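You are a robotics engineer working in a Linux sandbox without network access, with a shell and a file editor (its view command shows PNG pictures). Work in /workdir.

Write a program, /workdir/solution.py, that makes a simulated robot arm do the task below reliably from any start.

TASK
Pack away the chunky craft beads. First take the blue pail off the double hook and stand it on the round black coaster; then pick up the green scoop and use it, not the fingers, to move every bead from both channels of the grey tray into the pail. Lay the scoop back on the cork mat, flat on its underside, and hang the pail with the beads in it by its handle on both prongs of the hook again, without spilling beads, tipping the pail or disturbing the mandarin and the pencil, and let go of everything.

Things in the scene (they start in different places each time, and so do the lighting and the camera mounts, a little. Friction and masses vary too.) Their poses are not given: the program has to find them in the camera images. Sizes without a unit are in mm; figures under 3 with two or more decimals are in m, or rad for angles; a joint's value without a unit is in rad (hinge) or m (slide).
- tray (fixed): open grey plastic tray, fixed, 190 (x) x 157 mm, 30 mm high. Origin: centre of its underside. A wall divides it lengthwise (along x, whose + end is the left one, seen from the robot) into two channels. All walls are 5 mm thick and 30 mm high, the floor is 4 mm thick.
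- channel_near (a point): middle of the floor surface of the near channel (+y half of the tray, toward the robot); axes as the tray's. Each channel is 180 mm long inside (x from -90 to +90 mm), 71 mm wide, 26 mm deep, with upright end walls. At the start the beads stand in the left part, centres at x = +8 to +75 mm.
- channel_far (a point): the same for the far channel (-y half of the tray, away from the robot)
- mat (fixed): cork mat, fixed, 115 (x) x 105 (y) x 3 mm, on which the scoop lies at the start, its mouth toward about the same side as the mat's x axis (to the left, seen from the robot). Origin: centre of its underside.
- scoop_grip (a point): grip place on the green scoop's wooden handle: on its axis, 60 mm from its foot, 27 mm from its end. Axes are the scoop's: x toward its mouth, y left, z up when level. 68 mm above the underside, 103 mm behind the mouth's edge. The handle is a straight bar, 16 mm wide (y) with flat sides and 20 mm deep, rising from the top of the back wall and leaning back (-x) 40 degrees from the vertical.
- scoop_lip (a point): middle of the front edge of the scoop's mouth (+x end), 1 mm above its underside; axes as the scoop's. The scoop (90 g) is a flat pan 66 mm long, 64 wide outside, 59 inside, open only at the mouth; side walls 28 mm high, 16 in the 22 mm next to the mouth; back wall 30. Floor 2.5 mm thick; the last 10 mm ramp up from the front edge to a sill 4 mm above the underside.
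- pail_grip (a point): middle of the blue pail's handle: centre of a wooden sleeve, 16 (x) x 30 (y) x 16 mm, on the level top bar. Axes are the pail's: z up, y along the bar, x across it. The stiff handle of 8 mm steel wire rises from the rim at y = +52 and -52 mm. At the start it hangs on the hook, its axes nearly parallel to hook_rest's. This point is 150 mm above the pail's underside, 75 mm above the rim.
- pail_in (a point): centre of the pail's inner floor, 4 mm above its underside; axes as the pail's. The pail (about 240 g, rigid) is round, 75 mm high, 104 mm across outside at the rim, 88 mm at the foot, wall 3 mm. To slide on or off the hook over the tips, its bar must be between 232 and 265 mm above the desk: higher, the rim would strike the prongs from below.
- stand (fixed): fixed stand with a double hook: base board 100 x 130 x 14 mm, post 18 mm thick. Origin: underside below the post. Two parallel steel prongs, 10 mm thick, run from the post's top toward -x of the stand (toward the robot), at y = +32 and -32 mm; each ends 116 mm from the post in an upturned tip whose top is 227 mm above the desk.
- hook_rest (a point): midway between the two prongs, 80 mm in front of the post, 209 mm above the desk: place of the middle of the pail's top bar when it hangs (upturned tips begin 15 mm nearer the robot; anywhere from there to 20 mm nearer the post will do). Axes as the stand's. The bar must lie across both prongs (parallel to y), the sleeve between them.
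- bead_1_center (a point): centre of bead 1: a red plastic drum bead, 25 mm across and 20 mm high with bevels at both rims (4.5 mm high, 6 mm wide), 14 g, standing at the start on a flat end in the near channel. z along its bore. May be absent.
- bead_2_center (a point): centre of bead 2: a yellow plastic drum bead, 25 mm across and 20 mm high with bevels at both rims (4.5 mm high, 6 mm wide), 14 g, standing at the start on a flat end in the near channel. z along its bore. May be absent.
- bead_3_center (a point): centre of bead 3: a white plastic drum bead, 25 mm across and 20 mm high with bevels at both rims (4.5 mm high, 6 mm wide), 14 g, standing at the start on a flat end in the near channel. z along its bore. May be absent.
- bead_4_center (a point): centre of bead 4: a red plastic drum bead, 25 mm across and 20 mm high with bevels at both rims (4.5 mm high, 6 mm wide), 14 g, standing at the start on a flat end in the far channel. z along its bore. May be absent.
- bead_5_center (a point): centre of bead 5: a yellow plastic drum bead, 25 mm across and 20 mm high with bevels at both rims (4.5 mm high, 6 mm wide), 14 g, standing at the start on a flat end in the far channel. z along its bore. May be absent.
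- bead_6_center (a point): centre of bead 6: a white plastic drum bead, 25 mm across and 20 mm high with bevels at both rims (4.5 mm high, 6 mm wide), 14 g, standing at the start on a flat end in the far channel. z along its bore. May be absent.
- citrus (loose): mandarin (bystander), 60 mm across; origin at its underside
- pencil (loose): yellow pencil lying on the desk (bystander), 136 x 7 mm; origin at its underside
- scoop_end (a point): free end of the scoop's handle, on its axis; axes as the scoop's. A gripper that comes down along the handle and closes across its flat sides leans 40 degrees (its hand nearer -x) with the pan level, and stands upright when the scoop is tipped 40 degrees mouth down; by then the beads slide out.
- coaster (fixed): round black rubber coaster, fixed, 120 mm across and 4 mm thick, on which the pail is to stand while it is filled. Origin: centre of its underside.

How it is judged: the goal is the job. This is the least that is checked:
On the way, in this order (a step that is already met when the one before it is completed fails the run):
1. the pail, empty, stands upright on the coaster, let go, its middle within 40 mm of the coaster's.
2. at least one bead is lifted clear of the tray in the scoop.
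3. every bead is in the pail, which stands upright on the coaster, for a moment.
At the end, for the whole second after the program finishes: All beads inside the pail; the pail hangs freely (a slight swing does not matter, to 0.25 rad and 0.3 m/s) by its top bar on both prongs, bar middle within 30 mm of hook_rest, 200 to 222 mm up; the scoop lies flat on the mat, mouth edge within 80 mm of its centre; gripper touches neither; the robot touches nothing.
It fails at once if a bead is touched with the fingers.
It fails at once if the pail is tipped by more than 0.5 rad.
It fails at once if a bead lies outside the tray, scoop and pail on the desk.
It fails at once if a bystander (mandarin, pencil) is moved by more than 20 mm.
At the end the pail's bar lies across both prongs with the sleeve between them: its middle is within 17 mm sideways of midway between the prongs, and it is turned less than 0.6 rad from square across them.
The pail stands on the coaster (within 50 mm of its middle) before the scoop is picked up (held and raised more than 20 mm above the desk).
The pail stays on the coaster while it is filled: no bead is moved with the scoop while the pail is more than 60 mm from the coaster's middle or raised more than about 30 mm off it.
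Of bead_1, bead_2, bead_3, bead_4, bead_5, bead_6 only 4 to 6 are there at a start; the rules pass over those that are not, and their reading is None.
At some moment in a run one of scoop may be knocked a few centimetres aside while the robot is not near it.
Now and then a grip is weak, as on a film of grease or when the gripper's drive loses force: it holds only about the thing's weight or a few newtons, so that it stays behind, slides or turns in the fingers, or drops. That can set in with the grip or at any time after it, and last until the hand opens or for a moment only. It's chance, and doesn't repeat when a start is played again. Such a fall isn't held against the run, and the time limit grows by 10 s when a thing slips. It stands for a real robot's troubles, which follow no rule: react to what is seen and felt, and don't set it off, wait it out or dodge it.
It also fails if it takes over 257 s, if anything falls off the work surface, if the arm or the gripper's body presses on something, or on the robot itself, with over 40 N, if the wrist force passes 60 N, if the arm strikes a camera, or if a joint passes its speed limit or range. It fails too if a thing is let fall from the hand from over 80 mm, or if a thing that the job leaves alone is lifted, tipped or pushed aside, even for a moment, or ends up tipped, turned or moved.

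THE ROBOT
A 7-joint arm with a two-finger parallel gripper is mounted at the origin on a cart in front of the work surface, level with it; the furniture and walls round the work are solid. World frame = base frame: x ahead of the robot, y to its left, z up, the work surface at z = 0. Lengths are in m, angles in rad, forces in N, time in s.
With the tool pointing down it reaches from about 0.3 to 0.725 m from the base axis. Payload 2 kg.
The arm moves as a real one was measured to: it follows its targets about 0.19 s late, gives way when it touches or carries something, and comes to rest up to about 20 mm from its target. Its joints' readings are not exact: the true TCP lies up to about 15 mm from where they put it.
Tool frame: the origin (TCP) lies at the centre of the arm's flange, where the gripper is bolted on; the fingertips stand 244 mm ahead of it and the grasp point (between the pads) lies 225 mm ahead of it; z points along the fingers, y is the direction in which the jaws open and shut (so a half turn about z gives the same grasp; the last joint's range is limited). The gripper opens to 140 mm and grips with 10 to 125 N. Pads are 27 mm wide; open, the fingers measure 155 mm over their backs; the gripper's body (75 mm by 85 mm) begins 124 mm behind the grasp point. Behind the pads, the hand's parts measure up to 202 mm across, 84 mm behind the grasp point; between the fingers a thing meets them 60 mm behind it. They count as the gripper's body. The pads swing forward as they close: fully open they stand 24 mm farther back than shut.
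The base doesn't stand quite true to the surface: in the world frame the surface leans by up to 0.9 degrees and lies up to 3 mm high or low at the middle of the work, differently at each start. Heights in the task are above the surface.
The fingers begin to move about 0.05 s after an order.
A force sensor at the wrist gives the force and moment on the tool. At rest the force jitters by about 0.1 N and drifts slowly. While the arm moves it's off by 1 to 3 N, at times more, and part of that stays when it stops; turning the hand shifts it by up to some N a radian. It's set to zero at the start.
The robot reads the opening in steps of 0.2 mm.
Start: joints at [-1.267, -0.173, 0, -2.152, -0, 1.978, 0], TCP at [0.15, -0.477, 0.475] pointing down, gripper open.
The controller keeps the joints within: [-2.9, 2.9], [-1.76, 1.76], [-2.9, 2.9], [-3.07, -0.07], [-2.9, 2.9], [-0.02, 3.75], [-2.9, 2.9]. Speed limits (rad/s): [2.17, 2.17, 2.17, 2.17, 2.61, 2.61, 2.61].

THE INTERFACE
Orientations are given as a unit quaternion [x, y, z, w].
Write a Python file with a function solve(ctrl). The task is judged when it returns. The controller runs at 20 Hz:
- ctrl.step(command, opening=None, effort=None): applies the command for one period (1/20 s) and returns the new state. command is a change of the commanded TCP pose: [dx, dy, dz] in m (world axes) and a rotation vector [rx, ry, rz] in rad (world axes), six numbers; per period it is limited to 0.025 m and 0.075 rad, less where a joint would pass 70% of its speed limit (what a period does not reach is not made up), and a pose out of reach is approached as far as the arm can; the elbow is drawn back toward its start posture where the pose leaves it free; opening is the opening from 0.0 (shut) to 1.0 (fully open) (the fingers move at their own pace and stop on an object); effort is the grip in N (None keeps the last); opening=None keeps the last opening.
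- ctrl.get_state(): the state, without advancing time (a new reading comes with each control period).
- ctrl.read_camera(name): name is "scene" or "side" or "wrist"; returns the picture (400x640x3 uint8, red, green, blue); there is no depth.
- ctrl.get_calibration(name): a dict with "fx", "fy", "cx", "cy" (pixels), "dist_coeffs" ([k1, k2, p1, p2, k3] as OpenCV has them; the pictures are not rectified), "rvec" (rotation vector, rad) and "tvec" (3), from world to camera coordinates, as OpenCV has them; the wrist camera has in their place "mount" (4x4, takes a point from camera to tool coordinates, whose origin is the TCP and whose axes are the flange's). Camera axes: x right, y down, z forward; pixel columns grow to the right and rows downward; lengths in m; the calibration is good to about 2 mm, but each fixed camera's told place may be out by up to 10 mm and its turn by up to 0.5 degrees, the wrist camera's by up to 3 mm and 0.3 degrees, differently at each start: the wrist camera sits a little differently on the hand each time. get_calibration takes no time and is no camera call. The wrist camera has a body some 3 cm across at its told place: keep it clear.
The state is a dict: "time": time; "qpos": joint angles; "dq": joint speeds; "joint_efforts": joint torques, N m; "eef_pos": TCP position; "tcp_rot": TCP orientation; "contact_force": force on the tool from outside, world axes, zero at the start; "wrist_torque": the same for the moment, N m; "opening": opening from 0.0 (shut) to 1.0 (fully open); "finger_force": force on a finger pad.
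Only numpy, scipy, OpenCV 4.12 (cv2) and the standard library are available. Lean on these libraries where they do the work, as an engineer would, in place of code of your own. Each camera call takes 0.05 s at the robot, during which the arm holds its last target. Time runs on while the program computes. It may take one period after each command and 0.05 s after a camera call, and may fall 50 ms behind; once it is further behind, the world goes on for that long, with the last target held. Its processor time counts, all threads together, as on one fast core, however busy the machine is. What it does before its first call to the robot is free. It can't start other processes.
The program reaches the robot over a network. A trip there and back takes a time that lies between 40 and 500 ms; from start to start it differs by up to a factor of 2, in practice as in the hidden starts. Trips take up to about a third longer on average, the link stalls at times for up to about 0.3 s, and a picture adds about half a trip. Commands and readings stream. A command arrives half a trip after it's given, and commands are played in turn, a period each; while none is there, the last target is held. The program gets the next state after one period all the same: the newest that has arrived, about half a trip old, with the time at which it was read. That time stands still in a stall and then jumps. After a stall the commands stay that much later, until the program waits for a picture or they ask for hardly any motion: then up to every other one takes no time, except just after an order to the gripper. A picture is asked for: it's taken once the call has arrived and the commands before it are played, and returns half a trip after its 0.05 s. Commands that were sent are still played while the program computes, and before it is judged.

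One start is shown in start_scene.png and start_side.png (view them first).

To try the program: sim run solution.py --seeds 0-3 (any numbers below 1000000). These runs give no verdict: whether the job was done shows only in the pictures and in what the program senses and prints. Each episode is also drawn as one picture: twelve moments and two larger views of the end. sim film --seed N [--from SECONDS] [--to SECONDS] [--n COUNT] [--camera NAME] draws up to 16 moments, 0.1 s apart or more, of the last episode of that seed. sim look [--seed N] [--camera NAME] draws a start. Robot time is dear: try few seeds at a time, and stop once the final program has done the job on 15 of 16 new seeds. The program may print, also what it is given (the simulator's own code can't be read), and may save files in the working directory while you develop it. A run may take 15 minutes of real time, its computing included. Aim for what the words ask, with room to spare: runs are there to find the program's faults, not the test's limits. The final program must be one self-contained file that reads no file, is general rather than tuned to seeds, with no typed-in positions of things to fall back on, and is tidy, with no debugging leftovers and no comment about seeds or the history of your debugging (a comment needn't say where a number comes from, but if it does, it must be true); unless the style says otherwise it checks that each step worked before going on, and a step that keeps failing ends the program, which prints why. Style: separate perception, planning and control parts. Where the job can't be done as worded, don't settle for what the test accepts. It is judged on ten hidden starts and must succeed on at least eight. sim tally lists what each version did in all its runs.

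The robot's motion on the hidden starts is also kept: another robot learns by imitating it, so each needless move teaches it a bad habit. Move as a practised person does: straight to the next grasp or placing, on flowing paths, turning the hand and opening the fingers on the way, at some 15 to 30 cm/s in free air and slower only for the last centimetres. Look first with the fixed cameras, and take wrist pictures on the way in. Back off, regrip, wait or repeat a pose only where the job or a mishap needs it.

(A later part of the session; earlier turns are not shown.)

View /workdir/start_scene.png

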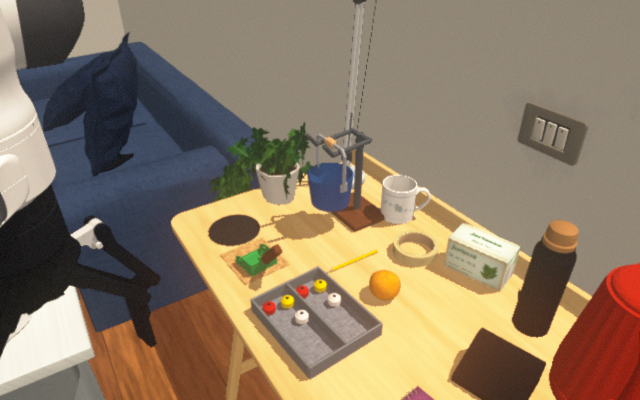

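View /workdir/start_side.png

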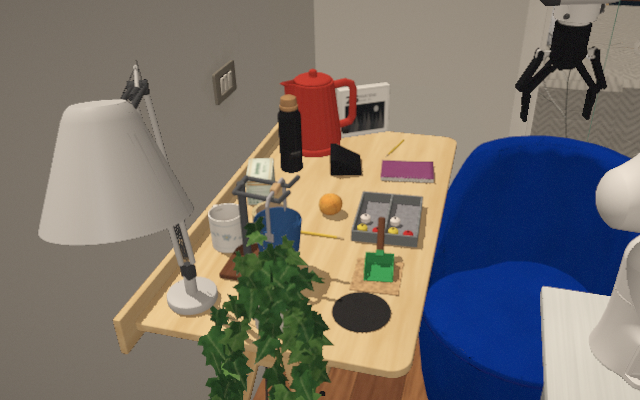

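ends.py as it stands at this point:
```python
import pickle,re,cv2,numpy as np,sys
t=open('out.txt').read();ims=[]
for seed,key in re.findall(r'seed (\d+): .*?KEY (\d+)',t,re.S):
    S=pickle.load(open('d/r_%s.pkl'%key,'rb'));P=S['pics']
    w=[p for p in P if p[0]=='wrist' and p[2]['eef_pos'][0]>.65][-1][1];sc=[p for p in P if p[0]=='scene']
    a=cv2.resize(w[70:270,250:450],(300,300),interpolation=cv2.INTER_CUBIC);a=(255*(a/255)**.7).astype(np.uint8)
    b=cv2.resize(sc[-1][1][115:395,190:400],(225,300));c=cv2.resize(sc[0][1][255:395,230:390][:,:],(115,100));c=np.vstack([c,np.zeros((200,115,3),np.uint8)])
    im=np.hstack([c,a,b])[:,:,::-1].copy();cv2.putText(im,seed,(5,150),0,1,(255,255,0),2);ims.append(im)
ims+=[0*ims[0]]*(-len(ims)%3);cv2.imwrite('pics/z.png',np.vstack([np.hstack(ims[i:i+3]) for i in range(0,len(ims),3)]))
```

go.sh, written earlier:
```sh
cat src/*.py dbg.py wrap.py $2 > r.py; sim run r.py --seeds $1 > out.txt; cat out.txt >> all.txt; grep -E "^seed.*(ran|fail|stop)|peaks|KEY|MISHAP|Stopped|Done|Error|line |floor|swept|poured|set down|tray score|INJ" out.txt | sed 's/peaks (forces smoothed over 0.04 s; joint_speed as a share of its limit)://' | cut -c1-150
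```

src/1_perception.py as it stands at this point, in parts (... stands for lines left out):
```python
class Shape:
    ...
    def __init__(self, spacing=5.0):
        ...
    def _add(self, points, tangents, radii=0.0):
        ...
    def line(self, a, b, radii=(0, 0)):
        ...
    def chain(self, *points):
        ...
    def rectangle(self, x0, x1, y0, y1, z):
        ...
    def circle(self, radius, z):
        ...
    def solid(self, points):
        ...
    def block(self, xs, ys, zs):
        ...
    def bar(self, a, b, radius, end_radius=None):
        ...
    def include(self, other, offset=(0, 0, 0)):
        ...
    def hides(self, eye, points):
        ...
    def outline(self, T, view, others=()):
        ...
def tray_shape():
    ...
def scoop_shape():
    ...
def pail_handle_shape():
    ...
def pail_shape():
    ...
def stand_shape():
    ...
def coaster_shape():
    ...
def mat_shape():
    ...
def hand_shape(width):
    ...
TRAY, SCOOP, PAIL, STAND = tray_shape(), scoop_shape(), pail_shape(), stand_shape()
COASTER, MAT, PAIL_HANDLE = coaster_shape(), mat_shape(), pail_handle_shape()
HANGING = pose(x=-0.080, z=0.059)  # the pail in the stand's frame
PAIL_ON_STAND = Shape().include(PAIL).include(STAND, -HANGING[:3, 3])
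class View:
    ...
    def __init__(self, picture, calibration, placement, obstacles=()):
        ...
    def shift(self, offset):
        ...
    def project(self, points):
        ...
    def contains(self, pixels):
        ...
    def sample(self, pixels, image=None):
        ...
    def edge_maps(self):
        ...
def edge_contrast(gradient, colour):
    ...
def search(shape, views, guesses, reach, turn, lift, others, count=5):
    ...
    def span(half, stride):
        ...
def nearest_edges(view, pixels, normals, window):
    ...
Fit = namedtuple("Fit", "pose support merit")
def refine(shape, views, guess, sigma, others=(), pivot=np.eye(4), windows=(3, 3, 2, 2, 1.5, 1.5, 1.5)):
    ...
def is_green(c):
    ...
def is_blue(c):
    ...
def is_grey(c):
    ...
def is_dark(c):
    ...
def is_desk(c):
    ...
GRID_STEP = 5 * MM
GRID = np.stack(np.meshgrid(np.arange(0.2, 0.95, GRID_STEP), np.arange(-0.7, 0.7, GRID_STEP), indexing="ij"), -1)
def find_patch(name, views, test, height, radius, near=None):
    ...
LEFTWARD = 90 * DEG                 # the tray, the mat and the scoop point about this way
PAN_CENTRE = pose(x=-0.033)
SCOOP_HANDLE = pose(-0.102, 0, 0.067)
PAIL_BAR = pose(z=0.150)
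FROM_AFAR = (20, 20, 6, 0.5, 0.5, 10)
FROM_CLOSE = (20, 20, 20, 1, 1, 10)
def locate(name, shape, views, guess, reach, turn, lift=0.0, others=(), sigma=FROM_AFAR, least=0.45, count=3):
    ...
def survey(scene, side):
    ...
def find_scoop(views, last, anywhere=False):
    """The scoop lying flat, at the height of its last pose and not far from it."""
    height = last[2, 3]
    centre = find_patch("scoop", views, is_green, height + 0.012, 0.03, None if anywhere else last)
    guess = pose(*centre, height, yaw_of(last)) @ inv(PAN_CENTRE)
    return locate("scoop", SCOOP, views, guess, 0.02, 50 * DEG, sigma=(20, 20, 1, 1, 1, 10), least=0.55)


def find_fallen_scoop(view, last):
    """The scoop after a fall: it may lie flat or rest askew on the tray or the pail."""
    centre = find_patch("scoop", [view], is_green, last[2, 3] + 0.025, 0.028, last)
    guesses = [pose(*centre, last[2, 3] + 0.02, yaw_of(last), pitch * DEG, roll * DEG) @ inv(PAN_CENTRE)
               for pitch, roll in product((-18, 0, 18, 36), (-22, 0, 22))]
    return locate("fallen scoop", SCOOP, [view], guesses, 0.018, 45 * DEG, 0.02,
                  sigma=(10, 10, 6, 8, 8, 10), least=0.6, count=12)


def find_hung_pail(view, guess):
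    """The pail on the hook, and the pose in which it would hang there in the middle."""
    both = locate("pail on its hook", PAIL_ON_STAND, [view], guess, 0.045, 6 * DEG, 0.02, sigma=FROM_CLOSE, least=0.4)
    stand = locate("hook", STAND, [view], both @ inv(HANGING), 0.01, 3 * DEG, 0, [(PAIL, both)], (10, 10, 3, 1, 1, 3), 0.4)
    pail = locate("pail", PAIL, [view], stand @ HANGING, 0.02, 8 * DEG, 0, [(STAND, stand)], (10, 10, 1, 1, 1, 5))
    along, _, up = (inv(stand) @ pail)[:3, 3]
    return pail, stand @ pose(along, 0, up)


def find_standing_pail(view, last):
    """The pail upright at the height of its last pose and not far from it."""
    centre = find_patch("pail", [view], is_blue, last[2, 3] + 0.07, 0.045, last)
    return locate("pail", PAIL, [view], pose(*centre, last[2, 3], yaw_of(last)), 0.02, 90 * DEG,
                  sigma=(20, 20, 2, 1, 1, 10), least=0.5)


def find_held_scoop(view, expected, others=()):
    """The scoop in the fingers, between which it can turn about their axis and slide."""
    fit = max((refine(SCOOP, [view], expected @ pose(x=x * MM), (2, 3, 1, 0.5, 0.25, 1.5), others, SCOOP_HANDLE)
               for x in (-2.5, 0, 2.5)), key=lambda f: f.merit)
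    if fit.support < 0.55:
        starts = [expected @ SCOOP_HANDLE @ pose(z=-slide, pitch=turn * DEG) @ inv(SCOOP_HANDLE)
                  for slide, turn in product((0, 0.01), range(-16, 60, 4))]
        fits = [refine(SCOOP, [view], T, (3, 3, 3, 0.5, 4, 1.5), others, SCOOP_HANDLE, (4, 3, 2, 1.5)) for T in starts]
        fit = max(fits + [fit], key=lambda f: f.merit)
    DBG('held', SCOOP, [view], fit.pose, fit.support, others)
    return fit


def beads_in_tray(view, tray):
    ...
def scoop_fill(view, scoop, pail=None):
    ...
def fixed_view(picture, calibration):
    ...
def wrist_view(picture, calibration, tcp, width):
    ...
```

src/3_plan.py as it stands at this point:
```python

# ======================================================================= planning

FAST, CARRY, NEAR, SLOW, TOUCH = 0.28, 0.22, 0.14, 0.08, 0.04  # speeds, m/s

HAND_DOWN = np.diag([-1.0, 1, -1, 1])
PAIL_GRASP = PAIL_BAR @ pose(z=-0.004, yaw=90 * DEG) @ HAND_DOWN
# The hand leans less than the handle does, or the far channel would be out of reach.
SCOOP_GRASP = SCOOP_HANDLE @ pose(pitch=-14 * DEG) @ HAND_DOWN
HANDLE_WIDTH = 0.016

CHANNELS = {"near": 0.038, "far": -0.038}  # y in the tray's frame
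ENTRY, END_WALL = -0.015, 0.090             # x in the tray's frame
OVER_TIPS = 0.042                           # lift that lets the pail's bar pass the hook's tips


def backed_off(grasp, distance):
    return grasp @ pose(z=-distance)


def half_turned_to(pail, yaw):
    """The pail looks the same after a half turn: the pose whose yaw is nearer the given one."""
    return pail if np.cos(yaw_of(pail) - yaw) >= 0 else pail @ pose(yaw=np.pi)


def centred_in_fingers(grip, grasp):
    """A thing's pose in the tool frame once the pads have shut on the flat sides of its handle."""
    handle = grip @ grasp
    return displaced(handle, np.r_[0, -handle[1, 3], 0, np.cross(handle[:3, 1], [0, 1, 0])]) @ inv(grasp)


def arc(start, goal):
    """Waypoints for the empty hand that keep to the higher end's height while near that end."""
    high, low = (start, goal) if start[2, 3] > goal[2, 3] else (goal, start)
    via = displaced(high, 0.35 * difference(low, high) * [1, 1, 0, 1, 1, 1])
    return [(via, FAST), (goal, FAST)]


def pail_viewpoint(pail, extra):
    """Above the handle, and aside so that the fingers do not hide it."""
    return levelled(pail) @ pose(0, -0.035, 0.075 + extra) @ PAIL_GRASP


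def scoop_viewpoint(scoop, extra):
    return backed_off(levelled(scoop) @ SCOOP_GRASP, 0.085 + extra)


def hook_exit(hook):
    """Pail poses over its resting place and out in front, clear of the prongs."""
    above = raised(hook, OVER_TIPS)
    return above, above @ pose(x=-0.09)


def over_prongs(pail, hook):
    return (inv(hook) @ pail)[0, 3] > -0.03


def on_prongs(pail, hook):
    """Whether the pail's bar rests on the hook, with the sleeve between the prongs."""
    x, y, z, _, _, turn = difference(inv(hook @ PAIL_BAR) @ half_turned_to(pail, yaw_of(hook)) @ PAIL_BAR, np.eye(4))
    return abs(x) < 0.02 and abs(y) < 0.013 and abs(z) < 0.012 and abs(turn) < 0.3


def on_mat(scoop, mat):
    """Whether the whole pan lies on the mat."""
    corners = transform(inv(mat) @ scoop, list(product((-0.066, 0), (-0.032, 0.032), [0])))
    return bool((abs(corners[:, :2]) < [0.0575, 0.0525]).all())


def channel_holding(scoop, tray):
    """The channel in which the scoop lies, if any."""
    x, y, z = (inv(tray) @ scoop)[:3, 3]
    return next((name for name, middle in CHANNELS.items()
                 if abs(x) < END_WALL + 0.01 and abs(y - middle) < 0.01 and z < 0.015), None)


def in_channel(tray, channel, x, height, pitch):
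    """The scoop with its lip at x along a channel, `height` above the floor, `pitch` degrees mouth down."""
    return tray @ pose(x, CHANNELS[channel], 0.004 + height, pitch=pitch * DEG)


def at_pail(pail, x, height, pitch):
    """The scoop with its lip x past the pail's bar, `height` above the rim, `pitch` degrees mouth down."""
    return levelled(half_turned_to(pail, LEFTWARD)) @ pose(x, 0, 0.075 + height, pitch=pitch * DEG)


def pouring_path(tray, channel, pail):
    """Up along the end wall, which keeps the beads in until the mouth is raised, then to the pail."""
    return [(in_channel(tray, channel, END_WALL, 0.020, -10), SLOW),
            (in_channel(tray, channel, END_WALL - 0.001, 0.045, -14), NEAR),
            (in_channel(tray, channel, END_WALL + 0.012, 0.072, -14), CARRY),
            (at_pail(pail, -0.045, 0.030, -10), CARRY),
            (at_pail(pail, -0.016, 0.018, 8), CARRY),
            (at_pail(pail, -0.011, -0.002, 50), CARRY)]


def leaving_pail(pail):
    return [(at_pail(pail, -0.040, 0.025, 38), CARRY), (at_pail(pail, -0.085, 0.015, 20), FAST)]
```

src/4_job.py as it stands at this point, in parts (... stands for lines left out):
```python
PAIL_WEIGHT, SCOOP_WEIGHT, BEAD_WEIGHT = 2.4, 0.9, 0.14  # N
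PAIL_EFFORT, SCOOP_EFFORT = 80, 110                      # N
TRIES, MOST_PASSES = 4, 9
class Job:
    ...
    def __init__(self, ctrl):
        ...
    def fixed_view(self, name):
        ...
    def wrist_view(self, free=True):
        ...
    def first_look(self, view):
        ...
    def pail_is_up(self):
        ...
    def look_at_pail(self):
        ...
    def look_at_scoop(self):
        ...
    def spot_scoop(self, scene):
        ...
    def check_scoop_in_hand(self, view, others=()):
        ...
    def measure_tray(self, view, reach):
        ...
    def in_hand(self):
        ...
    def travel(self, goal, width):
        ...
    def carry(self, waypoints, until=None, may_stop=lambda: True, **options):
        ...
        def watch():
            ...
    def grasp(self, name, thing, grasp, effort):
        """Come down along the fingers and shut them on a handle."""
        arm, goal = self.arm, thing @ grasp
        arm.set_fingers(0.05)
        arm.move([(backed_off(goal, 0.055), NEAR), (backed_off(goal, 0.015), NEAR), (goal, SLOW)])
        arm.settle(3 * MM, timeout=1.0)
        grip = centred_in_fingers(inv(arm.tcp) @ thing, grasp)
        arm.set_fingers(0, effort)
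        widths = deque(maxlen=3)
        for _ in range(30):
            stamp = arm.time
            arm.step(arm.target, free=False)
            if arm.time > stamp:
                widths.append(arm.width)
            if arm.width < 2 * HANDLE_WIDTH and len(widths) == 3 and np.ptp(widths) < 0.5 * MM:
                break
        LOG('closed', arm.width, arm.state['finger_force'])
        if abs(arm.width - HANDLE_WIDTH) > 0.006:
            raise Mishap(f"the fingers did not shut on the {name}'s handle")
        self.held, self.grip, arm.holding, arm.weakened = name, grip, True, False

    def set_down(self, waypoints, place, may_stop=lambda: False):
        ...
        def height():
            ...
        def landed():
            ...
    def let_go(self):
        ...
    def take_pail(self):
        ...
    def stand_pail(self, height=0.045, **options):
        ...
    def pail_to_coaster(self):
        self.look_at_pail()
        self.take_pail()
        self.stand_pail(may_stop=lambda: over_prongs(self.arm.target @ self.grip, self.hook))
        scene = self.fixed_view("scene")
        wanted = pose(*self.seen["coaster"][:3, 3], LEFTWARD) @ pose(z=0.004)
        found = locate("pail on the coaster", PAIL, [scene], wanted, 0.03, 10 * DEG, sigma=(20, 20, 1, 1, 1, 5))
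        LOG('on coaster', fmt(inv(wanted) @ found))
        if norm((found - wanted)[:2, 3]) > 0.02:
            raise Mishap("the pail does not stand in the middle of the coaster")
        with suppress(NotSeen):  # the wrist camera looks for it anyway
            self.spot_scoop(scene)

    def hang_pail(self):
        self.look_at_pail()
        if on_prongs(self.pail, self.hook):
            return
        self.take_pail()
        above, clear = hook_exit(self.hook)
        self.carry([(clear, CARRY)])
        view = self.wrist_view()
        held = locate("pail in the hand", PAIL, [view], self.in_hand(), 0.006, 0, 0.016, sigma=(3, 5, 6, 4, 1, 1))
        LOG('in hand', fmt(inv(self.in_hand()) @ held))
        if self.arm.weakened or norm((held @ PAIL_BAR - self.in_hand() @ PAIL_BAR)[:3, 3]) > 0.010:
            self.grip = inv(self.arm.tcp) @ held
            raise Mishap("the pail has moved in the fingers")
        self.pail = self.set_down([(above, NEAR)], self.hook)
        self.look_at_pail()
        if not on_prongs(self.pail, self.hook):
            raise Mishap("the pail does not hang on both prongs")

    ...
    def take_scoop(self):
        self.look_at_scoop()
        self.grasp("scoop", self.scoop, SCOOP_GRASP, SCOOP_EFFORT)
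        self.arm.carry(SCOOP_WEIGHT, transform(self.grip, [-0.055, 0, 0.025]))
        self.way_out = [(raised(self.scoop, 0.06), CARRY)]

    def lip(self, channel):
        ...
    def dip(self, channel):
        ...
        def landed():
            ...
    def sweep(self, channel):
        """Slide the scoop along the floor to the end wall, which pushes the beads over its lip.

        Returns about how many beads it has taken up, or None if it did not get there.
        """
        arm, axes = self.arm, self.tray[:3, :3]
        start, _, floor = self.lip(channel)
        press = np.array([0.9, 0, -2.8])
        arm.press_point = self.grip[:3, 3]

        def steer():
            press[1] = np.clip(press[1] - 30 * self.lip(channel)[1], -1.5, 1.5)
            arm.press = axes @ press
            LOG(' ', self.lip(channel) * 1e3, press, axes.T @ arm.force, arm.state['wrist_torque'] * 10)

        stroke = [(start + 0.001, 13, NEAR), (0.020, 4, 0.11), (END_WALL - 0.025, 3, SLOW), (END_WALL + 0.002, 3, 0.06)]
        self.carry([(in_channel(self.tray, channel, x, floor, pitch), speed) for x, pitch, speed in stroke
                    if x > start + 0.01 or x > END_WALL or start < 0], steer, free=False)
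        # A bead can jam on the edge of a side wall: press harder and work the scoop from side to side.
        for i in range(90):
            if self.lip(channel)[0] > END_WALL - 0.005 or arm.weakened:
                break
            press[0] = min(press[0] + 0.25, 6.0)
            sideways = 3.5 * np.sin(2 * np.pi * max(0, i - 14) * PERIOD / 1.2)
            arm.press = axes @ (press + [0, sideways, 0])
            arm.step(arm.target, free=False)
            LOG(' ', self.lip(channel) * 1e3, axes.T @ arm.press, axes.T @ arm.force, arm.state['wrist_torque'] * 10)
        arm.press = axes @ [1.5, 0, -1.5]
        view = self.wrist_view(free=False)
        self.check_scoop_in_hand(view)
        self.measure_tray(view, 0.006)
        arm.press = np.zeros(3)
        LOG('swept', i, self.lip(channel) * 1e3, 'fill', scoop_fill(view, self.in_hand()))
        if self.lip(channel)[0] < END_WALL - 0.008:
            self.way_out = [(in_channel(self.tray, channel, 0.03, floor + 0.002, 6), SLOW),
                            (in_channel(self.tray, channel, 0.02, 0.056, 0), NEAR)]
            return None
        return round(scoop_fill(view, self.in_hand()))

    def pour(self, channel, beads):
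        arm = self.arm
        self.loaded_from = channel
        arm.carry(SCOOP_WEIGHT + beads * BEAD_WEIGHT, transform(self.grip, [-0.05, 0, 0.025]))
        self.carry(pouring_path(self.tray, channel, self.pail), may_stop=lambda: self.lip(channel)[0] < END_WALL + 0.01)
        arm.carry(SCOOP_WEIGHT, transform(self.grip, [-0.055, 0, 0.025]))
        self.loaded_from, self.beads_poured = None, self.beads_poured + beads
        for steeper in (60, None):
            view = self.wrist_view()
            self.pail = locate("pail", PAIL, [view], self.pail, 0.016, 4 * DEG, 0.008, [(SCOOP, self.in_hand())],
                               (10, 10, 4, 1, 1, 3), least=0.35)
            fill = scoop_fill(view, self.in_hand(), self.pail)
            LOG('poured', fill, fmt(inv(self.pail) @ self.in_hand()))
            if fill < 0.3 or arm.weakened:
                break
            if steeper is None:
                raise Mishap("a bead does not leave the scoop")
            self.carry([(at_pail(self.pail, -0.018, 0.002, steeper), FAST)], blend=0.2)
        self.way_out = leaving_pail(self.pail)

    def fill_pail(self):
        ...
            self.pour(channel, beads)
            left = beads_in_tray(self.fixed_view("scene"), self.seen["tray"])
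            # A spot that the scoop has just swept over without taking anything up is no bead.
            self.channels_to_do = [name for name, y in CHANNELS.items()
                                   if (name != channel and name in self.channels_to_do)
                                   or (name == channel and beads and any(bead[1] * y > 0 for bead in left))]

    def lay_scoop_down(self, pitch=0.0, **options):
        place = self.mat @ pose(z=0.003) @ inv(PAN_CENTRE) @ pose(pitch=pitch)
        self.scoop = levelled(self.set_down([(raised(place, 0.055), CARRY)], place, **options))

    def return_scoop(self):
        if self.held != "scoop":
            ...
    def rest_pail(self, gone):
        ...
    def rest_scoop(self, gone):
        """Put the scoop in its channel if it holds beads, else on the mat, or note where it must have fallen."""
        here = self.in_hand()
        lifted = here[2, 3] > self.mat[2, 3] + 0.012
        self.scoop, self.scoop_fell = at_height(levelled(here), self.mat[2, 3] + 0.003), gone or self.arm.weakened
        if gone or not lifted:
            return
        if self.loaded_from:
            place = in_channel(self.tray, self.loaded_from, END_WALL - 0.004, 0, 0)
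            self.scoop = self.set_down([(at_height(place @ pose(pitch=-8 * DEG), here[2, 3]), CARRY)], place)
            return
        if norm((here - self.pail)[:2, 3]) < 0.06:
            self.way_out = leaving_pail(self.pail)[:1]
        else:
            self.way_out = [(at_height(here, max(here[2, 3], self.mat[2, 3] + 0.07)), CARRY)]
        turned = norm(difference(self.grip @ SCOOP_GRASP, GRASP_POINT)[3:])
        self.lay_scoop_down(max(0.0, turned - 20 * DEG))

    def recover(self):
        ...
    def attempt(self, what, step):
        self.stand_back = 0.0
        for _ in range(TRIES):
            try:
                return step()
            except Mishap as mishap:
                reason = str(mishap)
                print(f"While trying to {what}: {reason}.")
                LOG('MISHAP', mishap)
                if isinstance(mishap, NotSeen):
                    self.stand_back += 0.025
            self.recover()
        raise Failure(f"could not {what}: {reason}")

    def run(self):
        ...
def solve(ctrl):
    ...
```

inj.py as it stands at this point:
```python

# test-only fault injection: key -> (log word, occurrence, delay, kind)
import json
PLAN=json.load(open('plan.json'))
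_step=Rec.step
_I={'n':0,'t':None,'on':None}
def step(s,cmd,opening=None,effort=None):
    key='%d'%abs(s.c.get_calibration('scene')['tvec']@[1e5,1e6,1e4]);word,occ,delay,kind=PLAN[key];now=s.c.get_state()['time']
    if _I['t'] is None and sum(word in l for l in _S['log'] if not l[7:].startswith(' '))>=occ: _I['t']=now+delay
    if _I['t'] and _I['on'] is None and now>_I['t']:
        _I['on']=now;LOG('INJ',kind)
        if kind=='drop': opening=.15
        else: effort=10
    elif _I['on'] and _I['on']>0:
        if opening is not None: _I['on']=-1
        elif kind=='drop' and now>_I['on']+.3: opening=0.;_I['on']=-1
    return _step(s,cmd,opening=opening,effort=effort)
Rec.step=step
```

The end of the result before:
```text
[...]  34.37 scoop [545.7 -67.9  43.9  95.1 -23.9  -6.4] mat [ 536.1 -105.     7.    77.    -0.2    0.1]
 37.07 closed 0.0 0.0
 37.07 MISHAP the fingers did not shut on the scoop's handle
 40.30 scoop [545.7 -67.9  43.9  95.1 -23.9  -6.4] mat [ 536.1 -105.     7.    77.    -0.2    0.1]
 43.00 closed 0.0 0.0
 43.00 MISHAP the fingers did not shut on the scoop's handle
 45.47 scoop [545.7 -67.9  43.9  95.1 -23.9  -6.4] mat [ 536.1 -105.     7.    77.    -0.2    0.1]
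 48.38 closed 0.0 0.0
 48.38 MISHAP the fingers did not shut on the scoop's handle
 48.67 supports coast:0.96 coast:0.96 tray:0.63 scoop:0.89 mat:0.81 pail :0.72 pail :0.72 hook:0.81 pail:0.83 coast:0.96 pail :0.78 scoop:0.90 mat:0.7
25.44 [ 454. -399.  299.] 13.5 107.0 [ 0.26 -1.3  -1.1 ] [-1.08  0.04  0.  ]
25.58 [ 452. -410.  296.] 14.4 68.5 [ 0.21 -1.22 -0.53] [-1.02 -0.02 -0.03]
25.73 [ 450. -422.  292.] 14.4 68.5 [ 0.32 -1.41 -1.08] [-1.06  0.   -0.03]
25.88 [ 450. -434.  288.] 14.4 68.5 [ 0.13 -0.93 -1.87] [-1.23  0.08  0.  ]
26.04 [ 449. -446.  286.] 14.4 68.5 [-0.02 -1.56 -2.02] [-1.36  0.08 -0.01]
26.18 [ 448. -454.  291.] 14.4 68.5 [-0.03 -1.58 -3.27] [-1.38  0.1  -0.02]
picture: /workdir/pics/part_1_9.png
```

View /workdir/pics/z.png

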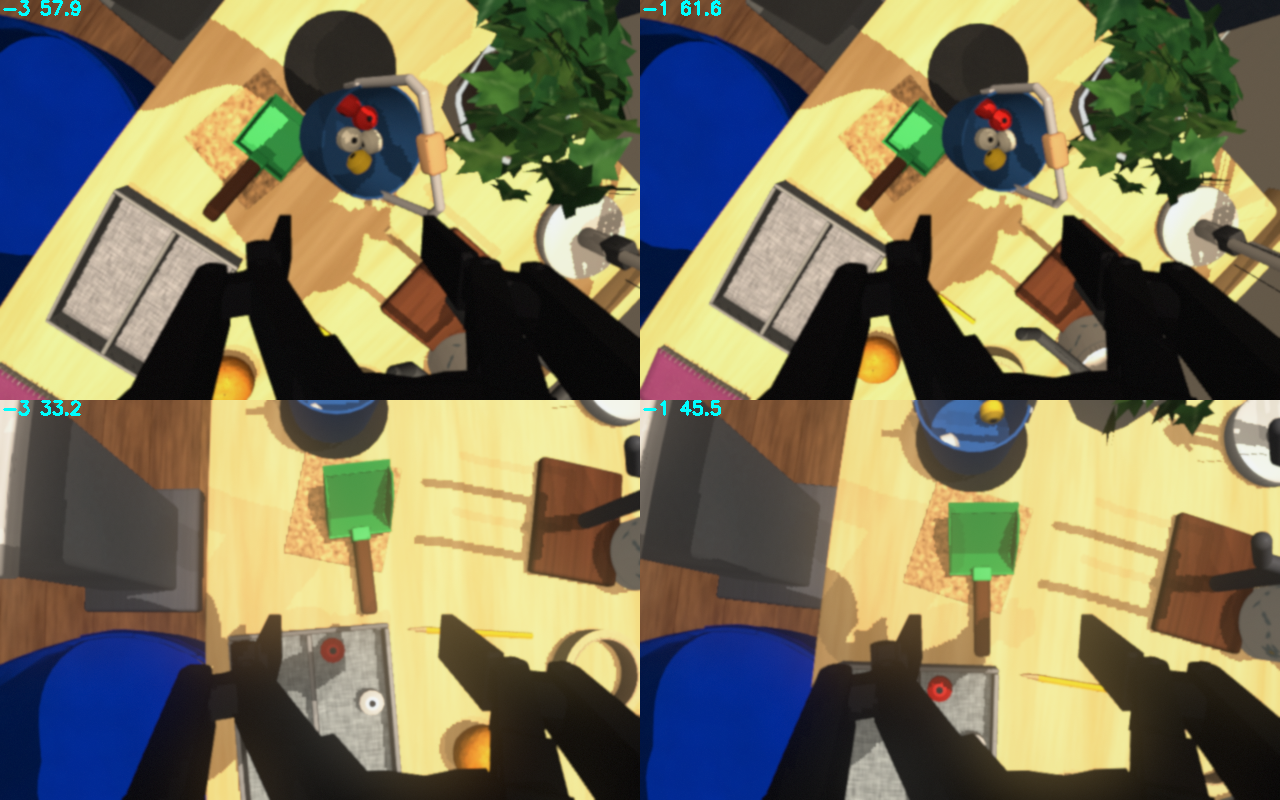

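```bash
cd /workdir; python3 - <<'E'
def rep(a,b):
    global s
    assert s.count(a)==1,(s.count(a),a)
    s=s.replace(a,b)
s=open('src/1_perception.py').read()
a=s.index("def find_fallen_scoop");b=s.index("def find_hung_pail")
s=s[:a]+'''def find_fallen_scoop(view, last):
    """The scoop after a fall: flat, askew on the tray or the pail, or tipped back on its handle."""
    centre = find_patch("scoop", [view], is_green, last[2, 3] + 0.025, 0.028, last)
    tilts = [(0.018, pitch, roll) for pitch, roll in product((-18, 0, 18, 36), (-22, 0, 22))]
    tilts += [(0.035, -53, 0), (0.035, -36, 0)]
    guesses = [pose(*centre, last[2, 3] + height, yaw_of(last), pitch * DEG, roll * DEG) @ inv(PAN_CENTRE)
               for height, pitch, roll in tilts]
    return locate("fallen scoop", SCOOP, [view], guesses, 0.02, 45 * DEG, 0.02,
                  sigma=(10, 10, 6, 8, 8, 10), least=0.62, count=12)


'''+s[b:]
a=s.index("def find_standing_pail");b=s.index("def find_held_scoop")
s=s[:a]+'''def find_standing_pail(view, last):
    """The pail at the height of its last pose and not far from it: upright, or else leaning on something."""
    centre = find_patch("pail", [view], is_blue, last[2, 3] + 0.07, 0.045, last)
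    with suppress(NotSeen):
        return locate("pail", PAIL, [view], pose(*centre, last[2, 3], yaw_of(last)), 0.02, 90 * DEG,
                      sigma=(20, 20, 2, 1, 1, 10), least=0.58)
    guesses = [pose(*centre, last[2, 3] + 0.08, yaw_of(last), pitch * DEG, roll * DEG) @ pose(z=-0.07)
               for pitch, roll in product((-22, -11, 0, 11, 22), repeat=2)]
    return locate("leaning pail", PAIL, [view], guesses, 0.012, 90 * DEG, sigma=(20, 20, 6, 6, 6, 10), least=0.5, count=12)


'''+s[b:]
open('src/1_perception.py','w').write(s)

s=open('src/3_plan.py').read()
rep('''def hook_exit(''','''def scoop_grasp(scoop, desk):
    """The usual grasp, or for a scoop that lies askew one that keeps the hand steep and off the desk."""
    pitch = -np.arcsin(scoop[2, 0])
    excess = pitch - np.clip(pitch, -20 * DEG, 35 * DEG)
    grasp = SCOOP_HANDLE @ pose(pitch=-excess) @ inv(SCOOP_HANDLE) @ SCOOP_GRASP
    return backed_off(grasp, max(0.0, desk + 0.027 - (scoop @ grasp)[2, 3]) / -(scoop @ grasp)[2, 2])


def hook_exit(''')
rep('''def on_mat(''','''def on_coaster(pail, coaster):
    """Whether the pail stands in the coaster's middle with its bar across the scoop's way."""
    offset = difference(half_turned_to(pail, LEFTWARD), coaster)
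    return norm(offset[:2]) < 0.015 and norm(offset[3:]) < 12 * DEG


def on_mat(''')
open('src/3_plan.py','w').write(s)

s=open('src/4_job.py').read()
rep('''        arm.move([(backed_off(goal, 0.055), NEAR),''','''        aside = abs((inv(goal) @ arm.target @ GRASP_POINT)[1, 3])
        arm.move([(backed_off(goal, 0.055 if aside < 0.012 else 0.08), NEAR),''')
rep('''NEAR), (backed_off(goal, 0.015), NEAR), (goal, SLOW)])''','''NEAR),
                  (backed_off(goal, 0.015), NEAR), (goal, SLOW)])''')
rep('''        self.look_at_pail()
        self.take_pail()
        self.stand_pail(''','''        self.look_at_pail()
        if on_coaster(self.pail, self.coaster):
            return
        self.take_pail()
        self.stand_pail(''')
rep('''        wanted = pose(*self.seen["coaster"][:3, 3], LEFTWARD) @ pose(z=0.004)
        found = locate("pail on the coaster", PAIL, [scene], wanted, 0.03, 10 * DEG, sigma=(20, 20, 1, 1, 1, 5))
        LOG('on coaster', fmt(inv(wanted) @ found))
        if norm((found - wanted)[:2, 3]) > 0.02:''','''        wanted = pose(*self.seen["coaster"][:3, 3], LEFTWARD) @ pose(z=0.004)
        found = locate("pail on the coaster", PAIL, [scene], wanted, 0.03, 10 * DEG, sigma=(20, 20, 1, 1, 1, 5))
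        LOG('on coaster', fmt(inv(wanted) @ found))
        if not on_coaster(found, wanted):''')
rep('''        self.look_at_scoop()
        self.grasp("scoop", self.scoop, SCOOP_GRASP, SCOOP_EFFORT)
        self.arm.carry(SCOOP_WEIGHT, transform(self.grip, [-0.055, 0, 0.025]))
        self.way_out = [(raised(self.scoop, 0.06), CARRY)]
''','''        """Grasp the scoop. One that lies askew is first put on the mat and then taken properly."""
        for _ in range(2):
            self.look_at_scoop()
            self.grasp("scoop", self.scoop, scoop_grasp(self.scoop, self.mat[2, 3]), SCOOP_EFFORT)
            self.arm.carry(SCOOP_WEIGHT, transform(self.grip, [-0.055, 0, 0.025]))
            self.way_out = [(raised(self.scoop, 0.06), CARRY)]
            if tilt_of(self.scoop) < 8 * DEG:
                return
            self.lay_scoop_down()
        raise Mishap("the scoop does not lie flat")
''')
rep('''        stroke = [(start + 0.001, 13, NEAR), (0.020, 4, 0.11), (END_WALL - 0.025, 3, SLOW), (END_WALL + 0.002, 3, 0.06)]
        self.carry([(in_channel(self.tray, channel, x, floor, pitch), speed) for x, pitch, speed in stroke
                    if x > start + 0.01 or x > END_WALL or start < 0], steer, free=False)
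''','''        self.carry(stroke(self.tray, channel, start, floor), steer, free=False)
''')
rep('''        self.measure_tray(view, 0.006)
''','''        with suppress(NotSeen):  # the measurement on the way in still holds
            self.measure_tray(view, 0.006)
''')
rep('''            self.pail = locate("pail", PAIL, [view], self.pail, 0.016, 4 * DEG, 0.008, [(SCOOP, self.in_hand())],
                               (10, 10, 4, 1, 1, 3), least=0.35)
''','''            with suppress(NotSeen):  # the pail is then taken to be where it was put
                self.pail = locate("pail", PAIL, [view], self.pail, 0.016, 4 * DEG, 0.008,
                                   [(SCOOP, self.in_hand())], (10, 10, 4, 1, 1, 3))
''')
rep('''        turned = norm(difference(self.grip @ SCOOP_GRASP, GRASP_POINT)[3:])
        self.lay_scoop_down(max(0.0, turned - 20 * DEG))
''','''        self.carry([(raised(self.mat @ inv(PAN_CENTRE), 0.07), CARRY)], may_stop=lambda: False)
        fit = find_held_scoop(self.wrist_view(), self.in_hand())
        if fit.support > 0.45:
            self.grip = inv(self.arm.tcp) @ fit.pose
        self.lay_scoop_down(max(0.0, tilt_of(self.in_hand()) - 20 * DEG), clearance=0.015)
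''')
rep("def lay_scoop_down(self, pitch=0.0, **options):","def lay_scoop_down(self, pitch=0.0, clearance=0.055, **options):")
rep("[(raised(place, 0.055), CARRY)]","[(raised(place, clearance), CARRY)]")
rep('''                if isinstance(mishap, NotSeen):
                    self.stand_back += 0.025
            self.recover()''','''                unseen = isinstance(mishap, NotSeen)
            if unseen and not self.held:
                self.stand_back += 0.025
            else:
                self.recover()''')
open('src/4_job.py','w').write(s)
s=open('src/3_plan.py').read()
rep('''def pouring_path(''','''def stroke(tray, channel, start, floor):
    """Along the floor from x = start to the end wall, flattening the scoop on the way."""
    points = [(start + 0.001, 13, NEAR), (0.020, 4, 0.11)] if start < 0 else []
    points += [(max(start, END_WALL - 0.025), 3, SLOW), (END_WALL + 0.002, 3, 0.06)]
    return [(in_channel(tray, channel, x, floor, pitch), speed) for x, pitch, speed in points]


def pouring_path(''')
open('src/3_plan.py','w').write(s)
s=open('inj.py').read()
rep("else: effort=10","else: opening=float(kind)")
open('inj.py','w').write(s)
E
cat > plan.json <<'E'
{"166576":["closed",3,1.0,"0.1135"],"206646":["poured",1,1.0,"0.1145"],"195528":["swept",1,1.0,"0.1145"],"179901":["closed",3,1.4,"drop"],"183832":["poured",1,0.6,"drop"],"203059":["closed",2,1.2,"0.1145"]}
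E
sh go.sh 4-9 inj.py "|set down|scoop \[|pail \[|hand \["; python3 ends.py
```

View /workdir/pics/z.png

```text
seed 4: ran (80.37 s, 5.05 s of it while the program computed)
   {'wrist_N': 13.42, 'joint_speed': 0.54}
    KEY 166576
      5.49 pail [ 723.2 -121.1   68.    -3.8   -0.2   -1.6]
      7.60 MISHAP the grip on the pail has gone weak
     10.14 pail [ 723.6 -121.2   68.2   -3.9   -0.7   -1.7]
     16.74 set down True [-0.2  3.5  0.3  8.1 -0.8 -7.9]
     20.85 scoop [480.2 -71.2   8.4 115.2   0.3   0.6] mat [ 507.1 -106.3    5.7  101.3   -0.1   -0.1]
     23.81 INJ 0.1135
     24.05 MISHAP the grip on the scoop has gone weak
     28.46 set down False [ -1.1   1.  -15.6   3.5   2.8  -4. ]
     32.88 scoop [499.6 -71.6   7.4 103.3   0.5   0.7] mat [ 507.  -107.9    4.6  101.3   -0.    -0.1]
     38.28 in hand [ 3.4 -0.4 -0.4 -0.2  0.   0. ] 0.9
     42.83 in hand [-0.  -0.2 -0.4 -0.   0.   0. ] 0.83
     51.42 in hand [ 0.2  1.1 -0.3  0.3  0.   0.1] 0.92
     55.92 in hand [-0.1  0.2  0.3  0.2 -0.   0.1] 0.73
     64.02 set down True [ 0.7 -1.6  1.2 -6.3  3.6 -1.8]
     67.43 pail [530.2  22.5  13.2  90.1   1.2  -0.2]
     73.43 in hand [ 1.1  0.6  0.3  0.3 -0.4 -0.3]
     75.43 set down True [-1.3 -3.1  1.  -9.2  0.9 -1.9]
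     78.41 pail [ 726.4 -125.6   68.3   -4.2   -1.6   -2. ]
    Done.
seed 5: ran (23.79 s, 1.92 s of it while the program computed)
   {'wrist_N': 29.19, 'joint_speed': 0.49}
    KEY 203059
      5.40 pail [715.6 -89.7  67.5  -5.8  -0.8  -0.4]
     11.75 set down True [  0.5   2.4   1.2   4.8  -0.6 -12.5]
     16.12 scoop [512.1 -66.5   8.5  74.3  -0.   -0.6] mat [ 509.3 -111.6    6.    77.5    0.1   -0.1]
     19.18 INJ 0.1145
     19.38 MISHAP the grip on the scoop has gone weak
    Stopped: the hand has met an obstacle.
seed 6: ran (60.42 s, 3.83 s of it while the program computed)
   {'wrist_N': 24.86, 'joint_speed': 0.55}
    KEY 206646
      5.45 pail [711.9 -88.9  72.8  -4.   -0.3  -1.1]
     11.88 set down True [ -0.    3.    1.9   5.3   0.5 -11.1]
     16.66 scoop [516.2 -62.2  12.   83.5   0.    0.3] mat [ 520.8 -109.9    9.4   95.8   -0.    -0.2]
     21.75 in hand [ 2.5 -0.5 -0.5  0.1  0.   0.1] 0.96
     26.33 in hand [-0.  -0.   0.7 -0.  -0.1 -0. ] 0.81
     32.74 INJ 0.1145
     32.93 MISHAP the grip on the scoop has gone weak
     37.37 set down False [ -0.7  -0.1 -16.8  -1.4   1.6  -1.1]
     42.12 scoop [ 435.5 -176.9   74.6   97.8  -52.3    8.6] mat [ 520.8 -109.9    9.4   95.8   -0.    -0.2]
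     45.38 MISHAP the hand has met an obstacle
     48.38 scoop [ 435.5 -176.9   74.6   97.8  -52.3    8.6] mat [ 520.8 -109.9    9.4   95.8   -0.    -0.2]
     51.08 MISHAP the hand has met an obstacle
     55.32 scoop [ 435.5 -176.9   74.6   97.8  -52.3    8.6] mat [ 520.8 -109.9    9.4   95.8   -0.    -0.2]
     58.34 MISHAP the hand has met an obstacle
    Stopped: could not move the beads into the pail: the hand has met an obstacle.
seed 7: ran (90.83 s, 5.53 s of it while the program computed)
   {'wrist_N': 8.02, 'joint_speed': 0.54}
    KEY 195528
      4.91 pail [ 714.7 -122.3   71.4   -5.5   -1.3   -0.6]
     11.16 set down True [ -0.    2.7  -0.3   5.4   0.2 -12.8]
     15.53 scoop [485.4 -63.1   9.4  80.9  -0.1  -0.5] mat [ 521.7 -116.7    6.8   95.5   -0.1   -0.1]
     19.69 in hand [ 2.8  0.3 -0.2 -0.4 -0.   0. ] 0.93
     24.06 in hand [-0.1 -0.1  0.1  0.2 -0.  -0. ] 0.81
     25.23 INJ 0.1145
     25.43 MISHAP the grip on the scoop has gone weak
     26.73 set down True [ 3.2 -0.6  3.5 -2.8 -4.2  2.1]
     30.15 scoop [ 472.9 -247.1    9.8   84.5    0.    -0.5] mat [ 521.7 -116.7    6.8   95.5   -0.1   -0.1]
     33.34 in hand [ 3.3  0.4 -1.  -0.3  0.1  0. ] 0.86
     40.19 MISHAP a bead does not leave the scoop
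     44.71 set down True [-1.6 -0.6 -3.   0.5  4.2 -1.2]
     47.08 scoop [516.4 -86.9   9.4  95.3   0.   -0.4] mat [ 521.1 -118.5    7.    95.4   -0.1   -0.1]
     51.29 in hand [ 2.9  0.1 -0.6 -0.3  0.   0. ] 0.92
     55.75 in hand [ 0.2 -0.1 -0.2 -0.1  0.  -0. ] 0.94
     63.91 in hand [ 0.   0.1 -0.6 -0.   0.1  0. ] 0.94
     68.37 in hand [-0.1  0.1  0.3  0.1 -0.  -0. ] 0.83
     75.85 set down True [-0.   0.5 -0.9 -0.7  1.6 -1. ]
     79.33 pail [508.7  21.3  15.1  89.6   0.4  -0.1]
     84.67 in hand [-0.1  0.2 -1.3 -0.  -0.3 -0.9]
     86.42 set down True [ 0.6 -3.4  1.7 -8.7 -0.4  2. ]
     89.05 pail [ 715.5 -123.3   71.2   -5.2   -1.5   -0.3]
    Done.
seed 8: ran (79.54 s, 4.75 s of it while the program computed)
   {'wrist_N': 11.06, 'joint_speed': 0.62}
    KEY 179901
      5.79 pail [ 715.2 -107.3   68.1   -1.9   -0.9   -1.3]
     12.38 set down True [  0.2   2.6   0.2   5.6  -0.7 -11.9]
     17.18 scoop [509.7 -88.3   7.2  72.1   0.1  -0.4] mat [ 507.8 -114.5    4.7   79.2   -0.1   -0.1]
     22.20 in hand [ 2.5  0.  -0.4 -0.5  0.   0.1] 0.92
     26.73 in hand [-0.1  0.2  0.4  0.  -0.   0. ] 0.75
     35.03 in hand [ 0.1  0.4 -0.7  0.2  0.1  0.1] 0.94
     39.58 in hand [-0.1  0.2  0.4  0.1  0.   0. ] 0.71
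     47.44 set down True [ 0.7 -0.6  0.  -1.   2.8 -2.8]
     51.52 pail [528.7   4.5  12.7  89.8   1.2  -0.1]
     55.12 INJ drop
     55.42 MISHAP the grip on the pail has gone weak
     59.41 pail [573.1 -46.9  26.4  52.   16.4 -10.7]
     65.24 in hand [ 0.4  1.8 -0.1  0.1 -0.3  1.3]
     67.08 set down True [-0.4 -2.2 -1.8 -6.9  0.6  0.2]
     69.71 pail [ 713.3 -108.7   67.4   -1.1    0.2   -1.4]
     72.46 scoop [528.1 -60.9   7.5  89.2   0.3  -0.2] mat [ 508.3 -114.4    4.9   79.3   -0.    -0.1]
     76.11 set down True [-0.8  0.7  0.2  3.1  0.7 -1.1]
    Done.
seed 9: ran (82.1 s, 4.88 s of it while the program computed)
   {'wrist_N': 11.25, 'joint_speed': 0.61}
    KEY 183832
      5.12 pail [ 721.4 -102.1   68.1   -9.4   -0.3   -1.3]
     11.07 set down True [ -0.6   2.3   2.1   5.5   3.2 -13.4]
     15.42 scoop [537.3 -62.9   9.3  71.7   0.3  -0. ] mat [ 536.  -105.1    6.8   77.1   -0.2    0.1]
     19.85 in hand [ 2.1 -1.  -0.7  0.   0.1 -0. ] 0.95
     24.36 in hand [ 0.  -0.3 -0.2 -0.1  0.  -0. ] 0.9
     30.20 INJ drop
     30.34 MISHAP the grip on the scoop has gone weak
     34.21 scoop [509.1 -38.3  40.7 101.  -29.8   0.3] mat [ 536.  -105.1    6.8   77.1   -0.2    0.1]
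     39.22 set down True [-0.7  1.   2.7  2.4 -0.4  1.9]
     41.90 scoop [541.2 -73.3   9.2  78.1   0.3   0.2] mat [ 535.9 -104.8    6.7   77.2   -0.1    0.1]
     46.23 in hand [ 1.2 -0.8 -0.6  0.1  0.1 -0. ] 0.85
     50.62 in hand [-0.  -0.1 -0.2 -0.   0.   0. ] 0.82
     58.14 set down True [ 0.2 -0.1 -0.6 -0.4  1.1 -1. ]
     62.27 pail [528.   16.4  12.2  85.9   0.    0.1]
     67.99 in hand [ 0.3  2.5 -1.1  0.   0.1  1.6]
     69.80 set down True [-1.7 -2.7  0.1 -8.9  1.1 -2.4]
     71.98 pail [ 720.9 -107.4   68.3   -9.3    0.1   -2. ]
     72.28 MISHAP cannot make out the scoop
     75.46 scoop [ 509.  -108.8    7.8   74.7   -0.5   -0.4] mat [ 535.5 -106.7    5.1   77.6   -0.1    0.1]
     78.92 set down True [0.1 2.  1.9 1.  2.1 0.3]
    Done.
```

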